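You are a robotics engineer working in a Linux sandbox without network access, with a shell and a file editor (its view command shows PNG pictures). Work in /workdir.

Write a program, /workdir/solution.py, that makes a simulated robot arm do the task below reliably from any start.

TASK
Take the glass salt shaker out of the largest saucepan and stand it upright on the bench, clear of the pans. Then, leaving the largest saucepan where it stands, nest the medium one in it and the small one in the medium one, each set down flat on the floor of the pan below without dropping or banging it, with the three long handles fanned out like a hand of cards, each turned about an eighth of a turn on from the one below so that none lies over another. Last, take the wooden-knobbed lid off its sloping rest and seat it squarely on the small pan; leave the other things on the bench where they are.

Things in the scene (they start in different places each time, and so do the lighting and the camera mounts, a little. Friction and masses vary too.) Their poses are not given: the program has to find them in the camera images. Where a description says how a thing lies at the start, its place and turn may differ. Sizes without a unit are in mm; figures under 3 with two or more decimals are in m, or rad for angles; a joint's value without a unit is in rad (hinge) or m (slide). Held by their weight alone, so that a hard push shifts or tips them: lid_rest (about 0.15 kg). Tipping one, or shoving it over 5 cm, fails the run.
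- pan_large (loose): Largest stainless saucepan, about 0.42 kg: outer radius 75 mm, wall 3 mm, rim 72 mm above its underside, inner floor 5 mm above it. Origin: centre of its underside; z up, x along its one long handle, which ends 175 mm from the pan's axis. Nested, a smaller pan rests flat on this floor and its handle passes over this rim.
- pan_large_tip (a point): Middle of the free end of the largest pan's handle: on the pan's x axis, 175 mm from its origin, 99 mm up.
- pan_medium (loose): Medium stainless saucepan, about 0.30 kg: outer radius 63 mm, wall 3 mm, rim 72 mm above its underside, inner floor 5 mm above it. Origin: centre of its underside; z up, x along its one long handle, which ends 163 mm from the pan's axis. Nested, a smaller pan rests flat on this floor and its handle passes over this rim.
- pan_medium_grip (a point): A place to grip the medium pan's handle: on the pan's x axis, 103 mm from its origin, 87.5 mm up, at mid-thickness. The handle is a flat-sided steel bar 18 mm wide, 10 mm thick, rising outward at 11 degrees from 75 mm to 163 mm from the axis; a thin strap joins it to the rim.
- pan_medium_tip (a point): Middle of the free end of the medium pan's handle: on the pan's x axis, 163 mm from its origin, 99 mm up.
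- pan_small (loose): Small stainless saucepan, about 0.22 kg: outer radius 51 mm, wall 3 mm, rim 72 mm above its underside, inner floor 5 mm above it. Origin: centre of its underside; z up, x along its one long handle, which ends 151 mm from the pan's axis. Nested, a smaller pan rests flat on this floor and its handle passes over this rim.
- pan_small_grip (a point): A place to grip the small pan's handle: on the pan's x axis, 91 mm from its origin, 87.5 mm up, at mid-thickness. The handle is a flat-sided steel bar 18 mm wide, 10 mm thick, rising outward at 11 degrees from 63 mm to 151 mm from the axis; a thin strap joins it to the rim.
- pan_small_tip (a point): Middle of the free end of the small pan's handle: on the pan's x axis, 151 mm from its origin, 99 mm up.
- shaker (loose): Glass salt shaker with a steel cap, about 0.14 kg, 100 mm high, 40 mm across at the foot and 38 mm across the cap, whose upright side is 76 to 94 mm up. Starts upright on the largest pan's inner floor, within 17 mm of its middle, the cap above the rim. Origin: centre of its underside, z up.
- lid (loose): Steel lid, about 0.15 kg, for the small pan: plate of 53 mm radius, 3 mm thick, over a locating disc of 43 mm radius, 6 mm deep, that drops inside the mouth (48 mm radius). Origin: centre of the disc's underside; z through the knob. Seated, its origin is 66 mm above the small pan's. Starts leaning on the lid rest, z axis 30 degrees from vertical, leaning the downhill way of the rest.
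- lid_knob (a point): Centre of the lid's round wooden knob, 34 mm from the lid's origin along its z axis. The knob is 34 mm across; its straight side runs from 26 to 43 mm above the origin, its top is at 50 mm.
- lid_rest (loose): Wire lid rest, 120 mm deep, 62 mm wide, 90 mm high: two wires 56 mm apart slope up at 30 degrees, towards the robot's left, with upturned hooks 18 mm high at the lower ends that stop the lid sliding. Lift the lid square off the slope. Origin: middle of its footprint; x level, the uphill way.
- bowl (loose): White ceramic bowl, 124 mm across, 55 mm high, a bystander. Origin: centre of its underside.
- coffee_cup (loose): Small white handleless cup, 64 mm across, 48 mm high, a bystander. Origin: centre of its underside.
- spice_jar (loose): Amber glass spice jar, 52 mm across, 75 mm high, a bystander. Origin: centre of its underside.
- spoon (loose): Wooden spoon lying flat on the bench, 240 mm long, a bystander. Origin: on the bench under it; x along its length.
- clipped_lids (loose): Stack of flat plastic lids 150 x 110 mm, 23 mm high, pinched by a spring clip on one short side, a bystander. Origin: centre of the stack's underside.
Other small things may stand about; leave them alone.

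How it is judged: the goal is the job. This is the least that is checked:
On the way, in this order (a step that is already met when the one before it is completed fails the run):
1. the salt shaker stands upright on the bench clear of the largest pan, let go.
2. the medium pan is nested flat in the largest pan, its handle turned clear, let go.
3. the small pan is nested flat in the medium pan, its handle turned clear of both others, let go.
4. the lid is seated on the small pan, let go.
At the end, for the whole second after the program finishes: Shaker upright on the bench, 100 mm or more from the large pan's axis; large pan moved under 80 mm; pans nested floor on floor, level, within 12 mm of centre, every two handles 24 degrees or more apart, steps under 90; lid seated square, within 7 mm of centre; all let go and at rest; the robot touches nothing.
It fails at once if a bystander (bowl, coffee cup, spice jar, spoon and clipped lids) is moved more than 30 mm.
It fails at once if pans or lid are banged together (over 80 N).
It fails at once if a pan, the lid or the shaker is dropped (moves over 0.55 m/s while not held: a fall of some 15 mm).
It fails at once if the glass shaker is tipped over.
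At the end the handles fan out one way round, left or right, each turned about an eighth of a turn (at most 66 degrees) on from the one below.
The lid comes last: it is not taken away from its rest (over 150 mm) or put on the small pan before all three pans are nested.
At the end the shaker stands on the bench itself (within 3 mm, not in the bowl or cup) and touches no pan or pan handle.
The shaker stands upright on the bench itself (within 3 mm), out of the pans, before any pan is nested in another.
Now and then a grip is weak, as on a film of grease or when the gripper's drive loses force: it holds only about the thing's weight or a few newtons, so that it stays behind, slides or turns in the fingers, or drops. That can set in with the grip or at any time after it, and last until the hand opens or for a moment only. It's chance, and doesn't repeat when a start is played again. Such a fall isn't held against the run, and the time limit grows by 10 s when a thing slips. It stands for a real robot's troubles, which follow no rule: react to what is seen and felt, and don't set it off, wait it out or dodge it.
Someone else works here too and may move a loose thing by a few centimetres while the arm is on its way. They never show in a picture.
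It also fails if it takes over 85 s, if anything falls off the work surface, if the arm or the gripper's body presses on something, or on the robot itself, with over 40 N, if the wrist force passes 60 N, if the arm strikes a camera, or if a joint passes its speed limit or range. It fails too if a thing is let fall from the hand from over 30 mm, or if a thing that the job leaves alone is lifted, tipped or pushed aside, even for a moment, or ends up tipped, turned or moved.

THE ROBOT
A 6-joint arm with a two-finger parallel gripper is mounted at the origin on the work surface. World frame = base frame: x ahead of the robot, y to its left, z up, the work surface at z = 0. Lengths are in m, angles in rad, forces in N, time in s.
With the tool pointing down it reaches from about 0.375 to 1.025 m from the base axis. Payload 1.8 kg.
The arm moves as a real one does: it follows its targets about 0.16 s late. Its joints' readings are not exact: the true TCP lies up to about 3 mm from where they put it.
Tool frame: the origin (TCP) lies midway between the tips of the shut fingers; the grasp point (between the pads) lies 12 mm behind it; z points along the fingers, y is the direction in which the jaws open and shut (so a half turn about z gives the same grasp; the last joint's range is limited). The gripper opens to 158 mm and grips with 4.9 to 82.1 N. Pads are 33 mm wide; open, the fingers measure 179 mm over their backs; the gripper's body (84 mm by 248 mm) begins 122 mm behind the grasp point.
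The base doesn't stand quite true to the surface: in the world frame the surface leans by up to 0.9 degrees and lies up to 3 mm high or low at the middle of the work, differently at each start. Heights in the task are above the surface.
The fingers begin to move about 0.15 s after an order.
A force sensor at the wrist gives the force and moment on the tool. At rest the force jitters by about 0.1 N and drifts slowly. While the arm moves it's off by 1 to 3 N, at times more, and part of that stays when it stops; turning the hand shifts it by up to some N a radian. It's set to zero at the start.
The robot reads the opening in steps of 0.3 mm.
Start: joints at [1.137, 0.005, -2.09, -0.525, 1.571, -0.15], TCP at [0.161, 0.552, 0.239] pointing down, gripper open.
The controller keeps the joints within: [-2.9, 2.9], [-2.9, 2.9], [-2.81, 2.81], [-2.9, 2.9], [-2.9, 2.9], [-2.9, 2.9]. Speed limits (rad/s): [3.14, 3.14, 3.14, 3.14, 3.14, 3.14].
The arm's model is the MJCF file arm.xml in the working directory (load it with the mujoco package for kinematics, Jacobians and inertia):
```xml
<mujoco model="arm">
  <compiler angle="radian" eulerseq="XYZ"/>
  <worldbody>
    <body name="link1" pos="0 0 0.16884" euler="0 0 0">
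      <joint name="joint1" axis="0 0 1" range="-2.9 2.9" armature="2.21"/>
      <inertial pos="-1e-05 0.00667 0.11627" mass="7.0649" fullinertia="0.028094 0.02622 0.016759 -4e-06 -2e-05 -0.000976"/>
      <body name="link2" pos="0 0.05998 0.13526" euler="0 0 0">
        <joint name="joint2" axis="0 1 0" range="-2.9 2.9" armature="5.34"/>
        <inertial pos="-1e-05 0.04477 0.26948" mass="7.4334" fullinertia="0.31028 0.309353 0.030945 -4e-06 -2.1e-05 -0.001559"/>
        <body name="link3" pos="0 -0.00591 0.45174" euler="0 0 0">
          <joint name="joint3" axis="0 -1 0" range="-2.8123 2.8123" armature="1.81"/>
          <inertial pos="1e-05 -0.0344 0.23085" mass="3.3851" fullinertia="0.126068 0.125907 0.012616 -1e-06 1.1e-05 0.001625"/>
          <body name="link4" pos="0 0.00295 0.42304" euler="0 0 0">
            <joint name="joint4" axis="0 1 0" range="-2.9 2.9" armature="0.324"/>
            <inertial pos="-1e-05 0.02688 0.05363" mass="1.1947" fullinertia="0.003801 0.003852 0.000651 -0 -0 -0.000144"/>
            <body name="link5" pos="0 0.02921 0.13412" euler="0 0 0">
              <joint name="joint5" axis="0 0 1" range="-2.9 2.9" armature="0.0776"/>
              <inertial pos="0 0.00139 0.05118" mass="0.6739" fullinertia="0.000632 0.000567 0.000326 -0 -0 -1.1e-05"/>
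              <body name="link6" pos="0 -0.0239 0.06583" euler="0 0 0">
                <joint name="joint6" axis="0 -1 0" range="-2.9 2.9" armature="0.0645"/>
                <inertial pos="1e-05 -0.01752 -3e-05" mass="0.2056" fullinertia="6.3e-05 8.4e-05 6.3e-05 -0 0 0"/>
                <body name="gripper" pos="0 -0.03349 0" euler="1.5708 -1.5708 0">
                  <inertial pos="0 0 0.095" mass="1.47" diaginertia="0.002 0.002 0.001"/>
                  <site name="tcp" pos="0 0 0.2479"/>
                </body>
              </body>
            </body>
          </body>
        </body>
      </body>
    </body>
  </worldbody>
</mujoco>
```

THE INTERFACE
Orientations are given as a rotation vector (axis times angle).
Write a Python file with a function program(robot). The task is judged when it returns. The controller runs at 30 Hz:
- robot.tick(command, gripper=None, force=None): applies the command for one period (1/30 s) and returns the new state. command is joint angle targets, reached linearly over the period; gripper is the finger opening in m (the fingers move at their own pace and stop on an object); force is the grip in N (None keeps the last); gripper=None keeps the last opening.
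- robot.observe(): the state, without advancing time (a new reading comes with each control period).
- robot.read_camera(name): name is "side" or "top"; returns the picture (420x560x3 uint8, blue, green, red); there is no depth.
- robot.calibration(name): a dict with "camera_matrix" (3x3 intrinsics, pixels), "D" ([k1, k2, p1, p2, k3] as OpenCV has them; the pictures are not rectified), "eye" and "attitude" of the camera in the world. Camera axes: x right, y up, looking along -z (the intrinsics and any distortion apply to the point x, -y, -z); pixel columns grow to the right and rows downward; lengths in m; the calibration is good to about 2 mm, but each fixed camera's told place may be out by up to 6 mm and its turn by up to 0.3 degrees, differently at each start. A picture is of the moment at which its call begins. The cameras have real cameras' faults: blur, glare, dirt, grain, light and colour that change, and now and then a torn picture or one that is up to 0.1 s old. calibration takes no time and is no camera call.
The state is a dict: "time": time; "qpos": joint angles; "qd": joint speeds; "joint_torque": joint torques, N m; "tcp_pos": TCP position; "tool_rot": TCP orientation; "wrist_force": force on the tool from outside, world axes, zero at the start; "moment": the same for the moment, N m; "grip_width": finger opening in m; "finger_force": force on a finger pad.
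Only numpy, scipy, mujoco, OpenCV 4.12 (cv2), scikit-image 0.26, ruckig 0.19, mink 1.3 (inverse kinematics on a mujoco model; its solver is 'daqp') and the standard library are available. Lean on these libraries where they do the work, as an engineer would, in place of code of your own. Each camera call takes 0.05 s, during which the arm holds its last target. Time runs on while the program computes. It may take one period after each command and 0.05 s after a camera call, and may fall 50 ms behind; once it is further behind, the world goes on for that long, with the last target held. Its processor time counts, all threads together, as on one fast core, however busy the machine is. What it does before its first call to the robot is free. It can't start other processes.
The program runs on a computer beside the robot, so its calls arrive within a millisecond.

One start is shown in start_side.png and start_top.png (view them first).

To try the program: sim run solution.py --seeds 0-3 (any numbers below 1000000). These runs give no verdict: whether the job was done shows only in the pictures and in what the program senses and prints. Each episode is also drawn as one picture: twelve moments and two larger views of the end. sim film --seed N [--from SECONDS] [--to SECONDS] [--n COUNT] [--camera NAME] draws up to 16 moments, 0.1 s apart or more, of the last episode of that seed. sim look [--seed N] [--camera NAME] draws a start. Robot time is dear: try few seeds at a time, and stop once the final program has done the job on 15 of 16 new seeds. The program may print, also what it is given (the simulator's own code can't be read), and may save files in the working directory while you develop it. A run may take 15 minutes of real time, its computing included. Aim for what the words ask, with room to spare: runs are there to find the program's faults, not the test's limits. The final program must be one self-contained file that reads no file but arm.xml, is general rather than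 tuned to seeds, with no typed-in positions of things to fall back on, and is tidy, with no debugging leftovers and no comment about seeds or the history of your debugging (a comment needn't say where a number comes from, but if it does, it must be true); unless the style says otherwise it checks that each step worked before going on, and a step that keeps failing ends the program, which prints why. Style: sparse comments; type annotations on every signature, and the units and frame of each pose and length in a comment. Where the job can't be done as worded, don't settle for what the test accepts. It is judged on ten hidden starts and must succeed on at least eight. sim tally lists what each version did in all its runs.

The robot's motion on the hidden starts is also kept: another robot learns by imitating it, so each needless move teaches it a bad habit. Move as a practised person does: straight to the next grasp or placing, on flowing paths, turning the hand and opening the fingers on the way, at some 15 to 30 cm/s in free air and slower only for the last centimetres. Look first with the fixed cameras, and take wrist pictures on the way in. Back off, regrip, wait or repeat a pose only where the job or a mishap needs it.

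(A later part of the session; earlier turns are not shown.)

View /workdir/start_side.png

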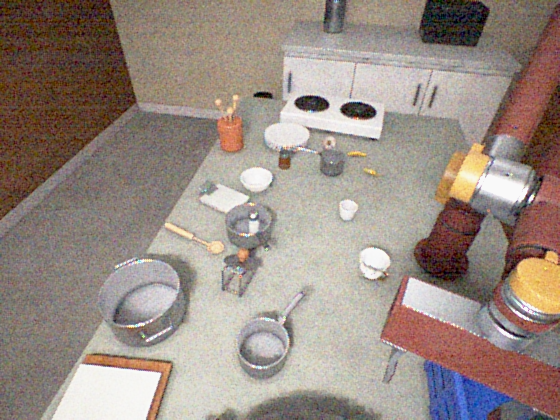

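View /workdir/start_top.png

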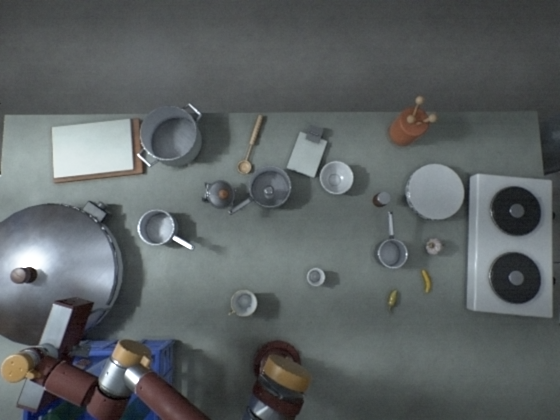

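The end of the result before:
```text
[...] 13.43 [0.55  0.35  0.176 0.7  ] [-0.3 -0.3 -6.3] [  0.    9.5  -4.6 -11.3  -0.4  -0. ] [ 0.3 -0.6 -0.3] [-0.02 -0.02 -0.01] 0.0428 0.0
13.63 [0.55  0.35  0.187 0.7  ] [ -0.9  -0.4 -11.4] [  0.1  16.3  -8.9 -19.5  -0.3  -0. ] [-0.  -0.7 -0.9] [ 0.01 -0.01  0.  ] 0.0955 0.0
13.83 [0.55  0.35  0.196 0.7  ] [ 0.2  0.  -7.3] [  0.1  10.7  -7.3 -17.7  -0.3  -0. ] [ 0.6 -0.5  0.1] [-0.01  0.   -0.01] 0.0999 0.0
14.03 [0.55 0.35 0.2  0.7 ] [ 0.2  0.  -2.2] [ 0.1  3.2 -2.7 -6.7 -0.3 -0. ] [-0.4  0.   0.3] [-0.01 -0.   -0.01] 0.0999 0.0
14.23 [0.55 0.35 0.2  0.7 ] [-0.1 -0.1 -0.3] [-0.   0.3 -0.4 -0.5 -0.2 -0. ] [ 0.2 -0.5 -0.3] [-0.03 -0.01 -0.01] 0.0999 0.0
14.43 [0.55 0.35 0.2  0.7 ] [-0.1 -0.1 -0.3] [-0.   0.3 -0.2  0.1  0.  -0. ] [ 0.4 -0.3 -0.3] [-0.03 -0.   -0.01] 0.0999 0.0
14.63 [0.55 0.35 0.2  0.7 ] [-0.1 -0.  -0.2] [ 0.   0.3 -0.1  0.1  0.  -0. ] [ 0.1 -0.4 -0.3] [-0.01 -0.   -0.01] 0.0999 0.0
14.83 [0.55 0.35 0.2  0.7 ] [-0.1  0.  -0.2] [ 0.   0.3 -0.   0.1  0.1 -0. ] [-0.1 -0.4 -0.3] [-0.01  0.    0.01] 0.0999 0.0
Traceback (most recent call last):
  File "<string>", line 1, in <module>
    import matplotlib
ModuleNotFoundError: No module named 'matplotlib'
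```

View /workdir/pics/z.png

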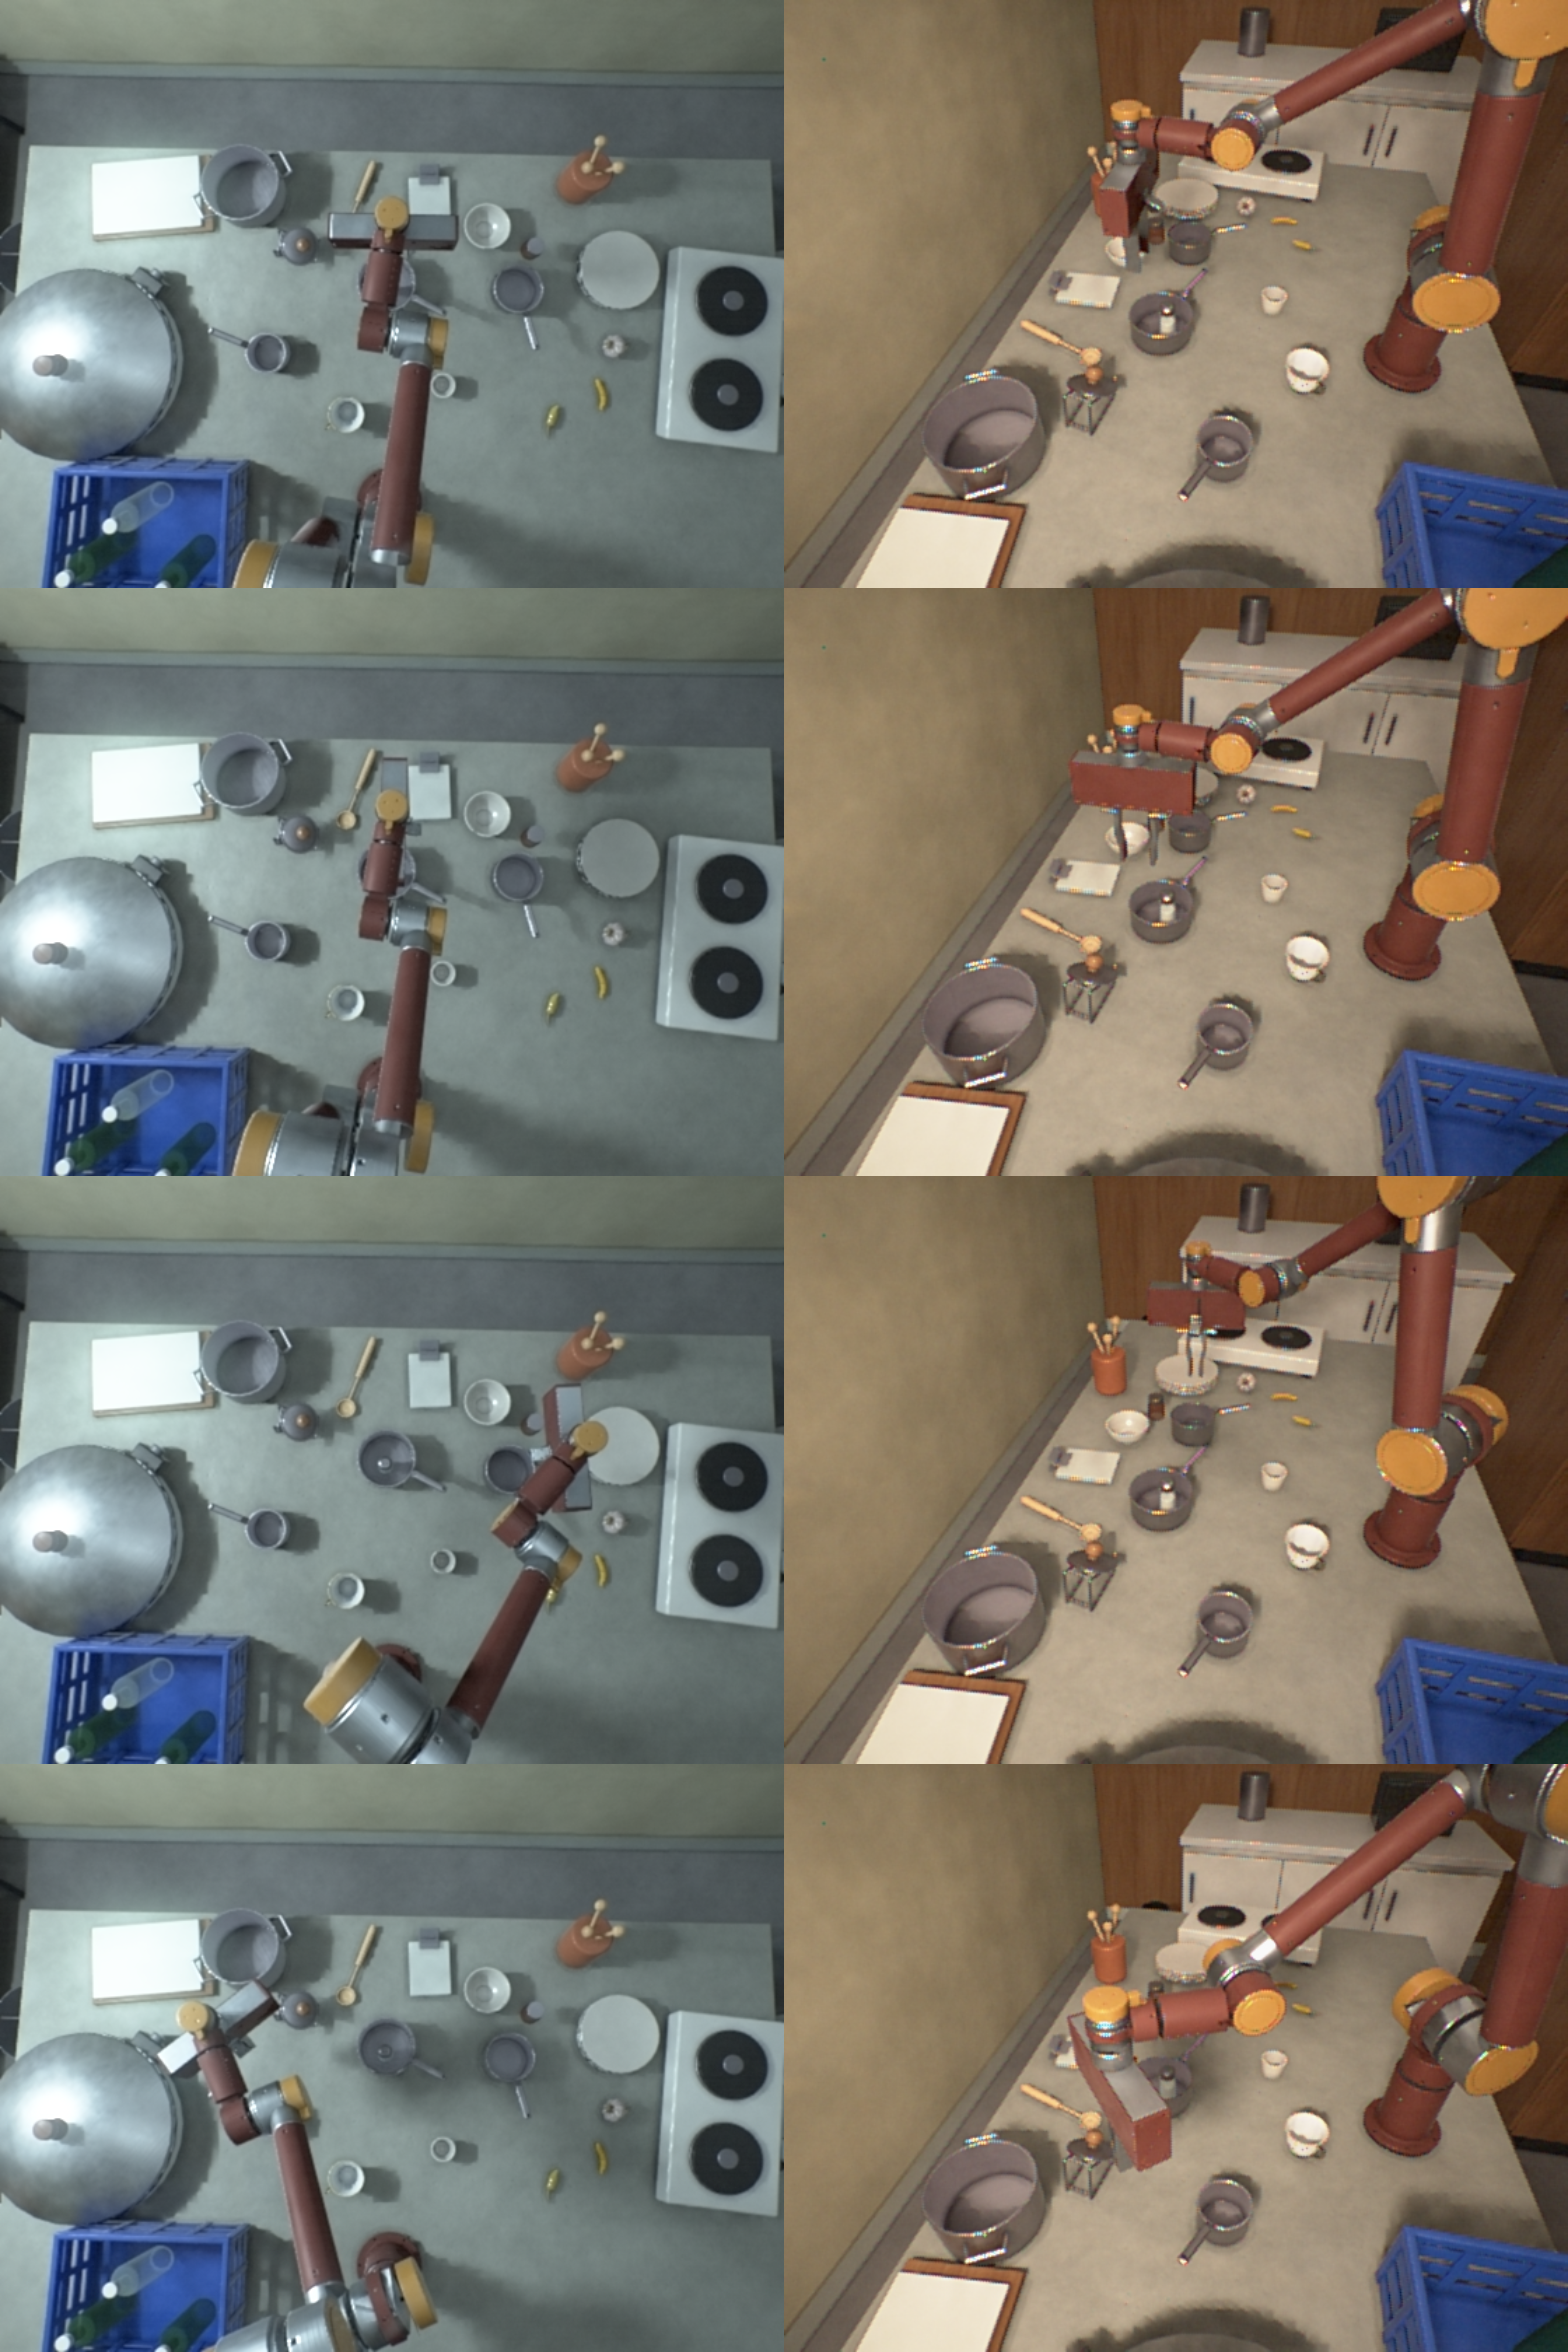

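```bash
cd /workdir; cat > dev/p1.py <<'E'
import pickle,cv2,numpy as np,time
from scipy.spatial.transform import Rotation as Rot
from scipy.optimize import minimize
np.set_printoptions(precision=3,suppress=True,linewidth=200)
class View:
    def __init__(s,cal,ims):
        s.K=cal['camera_matrix']; s.eye=cal['eye']; s.R=Rot.from_rotvec(cal['attitude']).as_matrix()@np.diag([1,-1,-1.])
        m=cv2.initUndistortRectifyMap(s.K,cal['D'],None,s.K,(560,420),cv2.CV_32FC1)
        s.im=cv2.remap(np.mean(ims,0).astype(np.float32),*m,cv2.INTER_CUBIC).clip(0,255)
        g=cv2.GaussianBlur(np.log(cv2.cvtColor(s.im,cv2.COLOR_BGR2GRAY)+20),(0,0),0.7); s.g=g
        d=lambda a,b:cv2.Sobel(g,-1,a,b,scale=1/8 if a+b==1 else 1/4)
        s.F=cv2.merge([d(1,0),d(0,1),d(2,0),d(1,1),d(0,2)])
        s.noise=np.median(np.abs(s.F[::3,::3,2]))
    def proj(s,p):
        c=(p-s.eye)@s.R; return c[...,:2]/c[...,2:]*np.diag(s.K)[:2]+s.K[:2,2]
    def samp(s,I,uv):
        sh=uv.shape[:-1]; u=uv.astype(np.float32).reshape(-1,sh[-1],2)
        return cv2.remap(I,u,None,cv2.INTER_LINEAR).reshape(sh+I.shape[2:])
    def resp(s,P,T):
        uv=s.proj(P); t=s.proj(P+1e-3*T)-uv; t/=np.linalg.norm(t,axis=-1,keepdims=True); a,b=t[...,1],-t[...,0]
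        f=s.samp(s.F,uv); st=np.abs(f[...,0]*a+f[...,1]*b); ri=-(f[...,2]*a*a+2*f[...,3]*a*b+f[...,4]*b*b)
        e=np.hypot(st,1.3*np.maximum(ri,0))-np.abs(f[...,0]*b-f[...,1]*a)
        return e/(np.abs(e)+0.03+2*s.noise)
def ring(r,z,n):
    a=np.arange(n)*2*np.pi/n; return np.c_[r*np.cos(a),r*np.sin(a),z+0*a],np.c_[-np.sin(a),np.cos(a),0*a]
def grid(c,r,st):
    a=np.arange(-r,r+1e-9,st); return np.stack(np.meshgrid(a,a,[0]),-1).reshape(-1,3)+c
def handle(R):
    x=np.linspace(R+.014,R+.098,14); z=.0875+(x-R-.04)*.194+.002
    P=np.vstack([np.c_[x,x*0+s*.009,z] for s in(-1,1)]); return P,np.tile([.98,0,.19],(28,1))
def load(i):
    d=pickle.load(open(f'data/s{i}.pkl','rb')); return [View(d['cal'][c],d[c][:2]) for c in('top','side')]
if __name__=='__main__':
  out={}
  for i in range(20):
    V=load(i); out[i]={}
    G=np.stack(np.meshgrid(np.arange(.33,.9,.004),np.arange(-.6,.6,.004),[0],indexing='ij'),-1)[:,:,0]
    for R in(.075,.063,.051):
        P,T=ring(R-.0015,.072,32)
        S=np.array([V[0].resp(g[:,None]+P,T).mean(1) for g in G]).astype(np.float32)
        pk=np.argwhere(S==cv2.dilate(S,np.ones((9,9)))); pk=pk[np.argsort(-S[tuple(pk.T)])[:5]]
        res=[]
        for k in pk:
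            c=G[tuple(k)]; P,T=ring(R-.0015,.072,64); r=[];cs=[]
            for v,w in zip(V,(.004,.02)):
                g=grid(c,w,.001); sc=v.resp(g[:,None]+P,T).mean(1); cs.append(g[sc.argmax()]); r.append(sc.max())
            H,HT=handle(R); ya=np.radians(np.arange(0,360,1.5)); M=Rot.from_euler('z',ya[:,None]).as_matrix().transpose(0,2,1)
            hs=[v.resp(H@M+c_,HT@M).mean(1) for v,c_ in zip(V,cs)]; j=(hs[0]+hs[1]).argmax()
            res.append((sum(r)+hs[0][j]+hs[1][j],np.array(r+[hs[0][j],hs[1][j]]),cs,ya[j]))
        res.sort(key=lambda a:-a[0]); out[i][R]=res[0]
        print(i,R,res[0][1],res[0][2][0][:2],(res[0][2][1]-res[0][2][0])[:2]*1e3,'%.0f'%np.degrees(res[0][3]),'| 2nd',res[1][1],res[1][2][0][:2],'margin %.2f'%(res[0][0]-res[1][0]))
  pickle.dump(out,open('data/p1.pkl','wb'))
E
python dev/p1.py
```

```text
0 0.075 [0.808 0.774 0.497 0.599] [0.524 0.172] [ 3. -6.] 304 | 2nd [0.422 0.36  0.196 0.374] [0.871 0.391] margin 1.32
0 0.063 [ 0.819  0.789  0.666 -0.112] [ 0.631 -0.201] [ 1. 12.] 58 | 2nd [0.59  0.547 0.116 0.557] [0.506 0.167] margin 0.35
0 0.051 [ 0.5    0.576  0.713 -0.21 ] [ 0.649 -0.19 ] [-16.   1.] 62 | 2nd [0.455 0.21  0.288 0.597] [ 0.875 -0.513] margin 0.03
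1 0.075 [0.602 0.523 0.303 0.225] [0.549 0.02 ] [-4.  6.] 84 | 2nd [0.508 0.45  0.067 0.172] [0.828 0.397] margin 0.46
1 0.063 [0.441 0.503 0.401 0.661] [0.428 0.408] [-18.  14.] 250 | 2nd [0.798 0.811 0.006 0.327] [0.673 0.203] margin 0.07
1 0.051 [0.876 0.817 0.796 0.605] [0.419 0.413] [-8. -6.] 248 | 2nd [0.605 0.252 0.273 0.514] [ 0.696 -0.147] margin 1.45
2 0.075 [0.735 0.716 0.637 0.708] [ 0.499 -0.064] [ 5. 11.] 266 | 2nd [0.431 0.518 0.389 0.404] [0.663 0.228] margin 1.06
2 0.063 [0.842 0.856 0.383 0.267] [0.672 0.247] [-3. 19.] 74 | 2nd [0.709 0.484 0.336 0.43 ] [ 0.438 -0.264] margin 0.39
2 0.051 [0.74  0.704 0.537 0.453] [0.408 0.244] [0. 6.] 70 | 2nd [0.462 0.562 0.398 0.2  ] [0.684 0.24 ] margin 0.81
3 0.075 [0.782 0.667 0.573 0.393] [0.569 0.016] [0. 7.] 243 | 2nd [0.481 0.508 0.518 0.589] [ 0.559 -0.341] margin 0.32
3 0.063 [0.787 0.523 0.553 0.55 ] [ 0.561 -0.327] [ 6. -3.] 192 | 2nd [0.799 0.737 0.33  0.149] [ 0.724 -0.249] margin 0.40
3 0.051 [0.816 0.748 0.56  0.521] [0.378 0.32 ] [0. 7.] 69 | 2nd [0.575 0.447 0.434 0.435] [ 0.564 -0.317] margin 0.75
4 0.075 [0.425 0.463 0.677 0.325] [0.391 0.339] [  9. -20.] 310 | 2nd [0.753 0.56  0.36  0.201] [0.609 0.02 ] margin 0.01
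4 0.063 [0.855 0.717 0.674 0.389] [0.403 0.335] [2. 1.] 308 | 2nd [0.813 0.657 0.204 0.341] [ 0.645 -0.217] margin 0.62
4 0.051 [0.798 0.529 0.607 0.667] [ 0.491 -0.274] [11.  1.] 184 | 2nd [0.576 0.498 0.586 0.339] [0.402 0.315] margin 0.60
5 0.075 [0.774 0.691 0.432 0.574] [0.462 0.03 ] [1. 4.] 350 | 2nd [0.434 0.31  0.274 0.575] [ 0.399 -0.304] margin 0.88
5 0.063 [0.781 0.547 0.463 0.532] [ 0.39  -0.309] [2. 7.] 346 | 2nd [0.849 0.692 0.133 0.434] [0.644 0.242] margin 0.21
5 0.051 [0.636 0.741 0.352 0.532] [0.373 0.346] [-1. 11.] 20 | 2nd [0.553 0.355 0.436 0.465] [ 0.386 -0.295] margin 0.45
6 0.075 [0.718 0.596 0.659 0.275] [0.449 0.004] [2. 4.] 315 | 2nd [0.413 0.491 0.246 0.348] [0.626 0.213] margin 0.75
6 0.063 [0.811 0.84  0.297 0.349] [0.619 0.228] [ 2. 20.] 92 | 2nd [0.73  0.511 0.438 0.415] [ 0.351 -0.285] margin 0.20
6 0.051 [0.684 0.758 0.58  0.528] [0.561 0.373] [5. 3.] 207 | 2nd [ 0.505  0.367 -0.039  0.697] [ 0.524 -0.357] margin 1.02
7 0.075 [0.796 0.621 0.496 0.497] [0.554 0.118] [3. 4.] 225 | 2nd [0.457 0.473 0.387 0.4  ] [0.396 0.232] margin 0.69
7 0.063 [0.831 0.741 0.412 0.337] [0.411 0.235] [4. 2.] 144 | 2nd [0.833 0.708 0.005 0.428] [0.663 0.253] margin 0.35
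7 0.051 [0.779 0.53  0.574 0.558] [ 0.475 -0.366] [1. 8.] 21 | 2nd [0.443 0.536 0.31  0.392] [0.541 0.142] margin 0.76
8 0.075 [0.806 0.714 0.564 0.661] [0.439 0.045] [-4. -2.] 14 | 2nd [0.502 0.33  0.333 0.701] [ 0.39  -0.352] margin 0.88
8 0.063 [0.829 0.49  0.571 0.709] [ 0.379 -0.352] [-6. -8.] 350 | 2nd [0.548 0.412 0.426 0.667] [0.45  0.034] margin 0.55
8 0.051 [0.853 0.815 0.667 0.502] [0.377 0.333] [-4. -6.] 358 | 2nd [0.6   0.323 0.526 0.666] [ 0.38  -0.336] margin 0.72
9 0.075 [0.788 0.699 0.3   0.535] [0.437 0.012] [-4. 13.] 46 | 2nd [0.452 0.308 0.418 0.404] [ 0.369 -0.314] margin 0.74
9 0.063 [0.778 0.526 0.515 0.438] [ 0.358 -0.312] [-1. 14.] 320 | 2nd [0.783 0.408 0.078 0.323] [ 0.633 -0.216] margin 0.66
9 0.051 [0.789 0.798 0.264 0.512] [0.383 0.395] [-8.  8.] 24 | 2nd [0.555 0.372 0.31  0.499] [ 0.36  -0.298] margin 0.63
10 0.075 [0.774 0.562 0.494 0.488] [ 0.58  -0.103] [-1. 12.] 210 | 2nd [0.469 0.501 0.46  0.409] [0.462 0.279] margin 0.48
10 0.063 [0.838 0.726 0.675 0.452] [0.469 0.296] [-2.  5.] 326 | 2nd [0.876 0.798 0.455 0.219] [0.677 0.247] margin 0.34
10 0.051 [0.549 0.52  0.616 0.439] [0.474 0.279] [-8.  8.] 332 | 2nd [0.746 0.5   0.355 0.281] [ 0.424 -0.461] margin 0.24
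11 0.075 [0.77  0.639 0.679 0.433] [0.544 0.032] [10.  3.] 280 | 2nd [0.371 0.511 0.549 0.399] [ 0.589 -0.182] margin 0.69
11 0.063 [0.739 0.776 0.779 0.528] [ 0.595 -0.198] [11. 16.] 105 | 2nd [0.719 0.775 0.446 0.418] [0.335 0.262] margin 0.47
11 0.051 [0.758 0.544 0.487 0.727] [ 0.5   -0.367] [15.  2.] 156 | 2nd [0.423 0.543 0.503 0.308] [ 0.603 -0.209] margin 0.74
12 0.075 [0.782 0.73  0.33  0.341] [0.538 0.089] [1. 0.] 18 | 2nd [0.494 0.449 0.302 0.06 ] [0.785 0.367] margin 0.88
12 0.063 [0.721 0.764 0.571 0.575] [0.441 0.431] [-3.  2.] 276 | 2nd [ 0.798  0.791 -0.178  0.614] [ 0.588 -0.204] margin 0.61
12 0.051 [0.784 0.647 0.708 0.304] [ 0.542 -0.405] [ 6. -7.] 206 | 2nd [0.613 0.507 0.482 0.462] [0.438 0.421] margin 0.38
13 0.075 [0.775 0.745 0.347 0.145] [0.463 0.026] [-8. -4.] 86 | 2nd [0.443 0.526 0.448 0.47 ] [0.412 0.332] margin 0.13
13 0.063 [0.788 0.792 0.657 0.464] [0.401 0.34 ] [-9. -6.] 270 | 2nd [0.785 0.799 0.125 0.193] [ 0.657 -0.249] margin 0.80
13 0.051 [0.511 0.662 0.583 0.359] [0.414 0.332] [-19.  20.] 267 | 2nd [0.521 0.625 0.307 0.48 ] [0.386 0.329] margin 0.18
14 0.075 [0.813 0.703 0.549 0.052] [0.431 0.002] [ 6. -2.] 88 | 2nd [0.464 0.398 0.39  0.271] [ 0.552 -0.381] margin 0.59
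14 0.063 [0.808 0.778 0.535 0.238] [ 0.636 -0.247] [ 0. 16.] 215 | 2nd [0.757 0.612 0.561 0.372] [ 0.567 -0.384] margin 0.06
14 0.051 [0.844 0.737 0.478 0.24 ] [0.506 0.283] [ 5. -2.] 99 | 2nd [0.548 0.531 0.492 0.309] [ 0.572 -0.374] margin 0.42
15 0.075 [0.842 0.719 0.467 0.433] [0.487 0.071] [-4.  7.] 6 | 2nd [0.486 0.453 0.364 0.31 ] [0.37  0.293] margin 0.85
15 0.063 [0.824 0.794 0.404 0.574] [0.359 0.295] [-2.  2.] 22 | 2nd [ 0.797  0.57   0.569 -0.088] [ 0.633 -0.228] margin 0.75
15 0.051 [0.787 0.588 0.413 0.393] [ 0.371 -0.24 ] [-2.  9.] 63 | 2nd [0.621 0.47  0.179 0.41 ] [0.359 0.277] margin 0.50
16 0.075 [0.767 0.718 0.464 0.508] [0.437 0.011] [ 9. -2.] 356 | 2nd [ 0.385  0.486  0.798 -0.003] [ 0.638 -0.245] margin 0.79
16 0.063 [0.722 0.704 0.753 0.519] [0.522 0.481] [5. 2.] 225 | 2nd [0.778 0.763 0.773 0.004] [ 0.641 -0.259] margin 0.38
16 0.051 [0.781 0.426 0.403 0.518] [ 0.48  -0.401] [ 9. -8.] 246 | 2nd [0.584 0.5   0.717 0.292] [0.519 0.468] margin 0.04
17 0.075 [0.527 0.482 0.577 0.513] [0.386 0.404] [ 0. -5.] 318 | 2nd [0.761 0.552 0.539 0.043] [ 0.451 -0.11 ] margin 0.20
17 0.063 [0.86  0.706 0.679 0.472] [0.38  0.397] [  5. -12.] 324 | 2nd [0.847 0.737 0.244 0.285] [0.605 0.231] margin 0.60
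17 0.051 [0.604 0.573 0.678 0.181] [0.391 0.386] [-9. 17.] 324 | 2nd [0.73  0.54  0.068 0.361] [ 0.453 -0.346] margin 0.34
18 0.075 [0.792 0.639 0.375 0.37 ] [ 0.458 -0.138] [-2.  8.] 62 | 2nd [0.411 0.359 0.374 0.408] [0.432 0.196] margin 0.62
18 0.063 [0.775 0.742 0.545 0.435] [0.45  0.213] [-2.  7.] 119 | 2nd [0.816 0.689 0.219 0.345] [0.627 0.233] margin 0.43
18 0.051 [0.796 0.59  0.514 0.238] [ 0.526 -0.298] [1. 8.] 69 | 2nd [0.567 0.349 0.327 0.357] [0.437 0.2  ] margin 0.54
19 0.075 [0.738 0.76  0.651 0.573] [0.591 0.077] [ 5. -4.] 204 | 2nd [0.517 0.533 0.588 0.34 ] [0.482 0.483] margin 0.75
19 0.063 [0.908 0.745 0.779 0.506] [0.474 0.479] [ 2. -8.] 316 | 2nd [0.845 0.787 0.326 0.057] [ 0.627 -0.209] margin 0.92
19 0.051 [0.809 0.652 0.575 0.489] [ 0.572 -0.405] [ 4. -3.] 226 | 2nd [0.678 0.567 0.499 0.389] [0.479 0.46 ] margin 0.39
```

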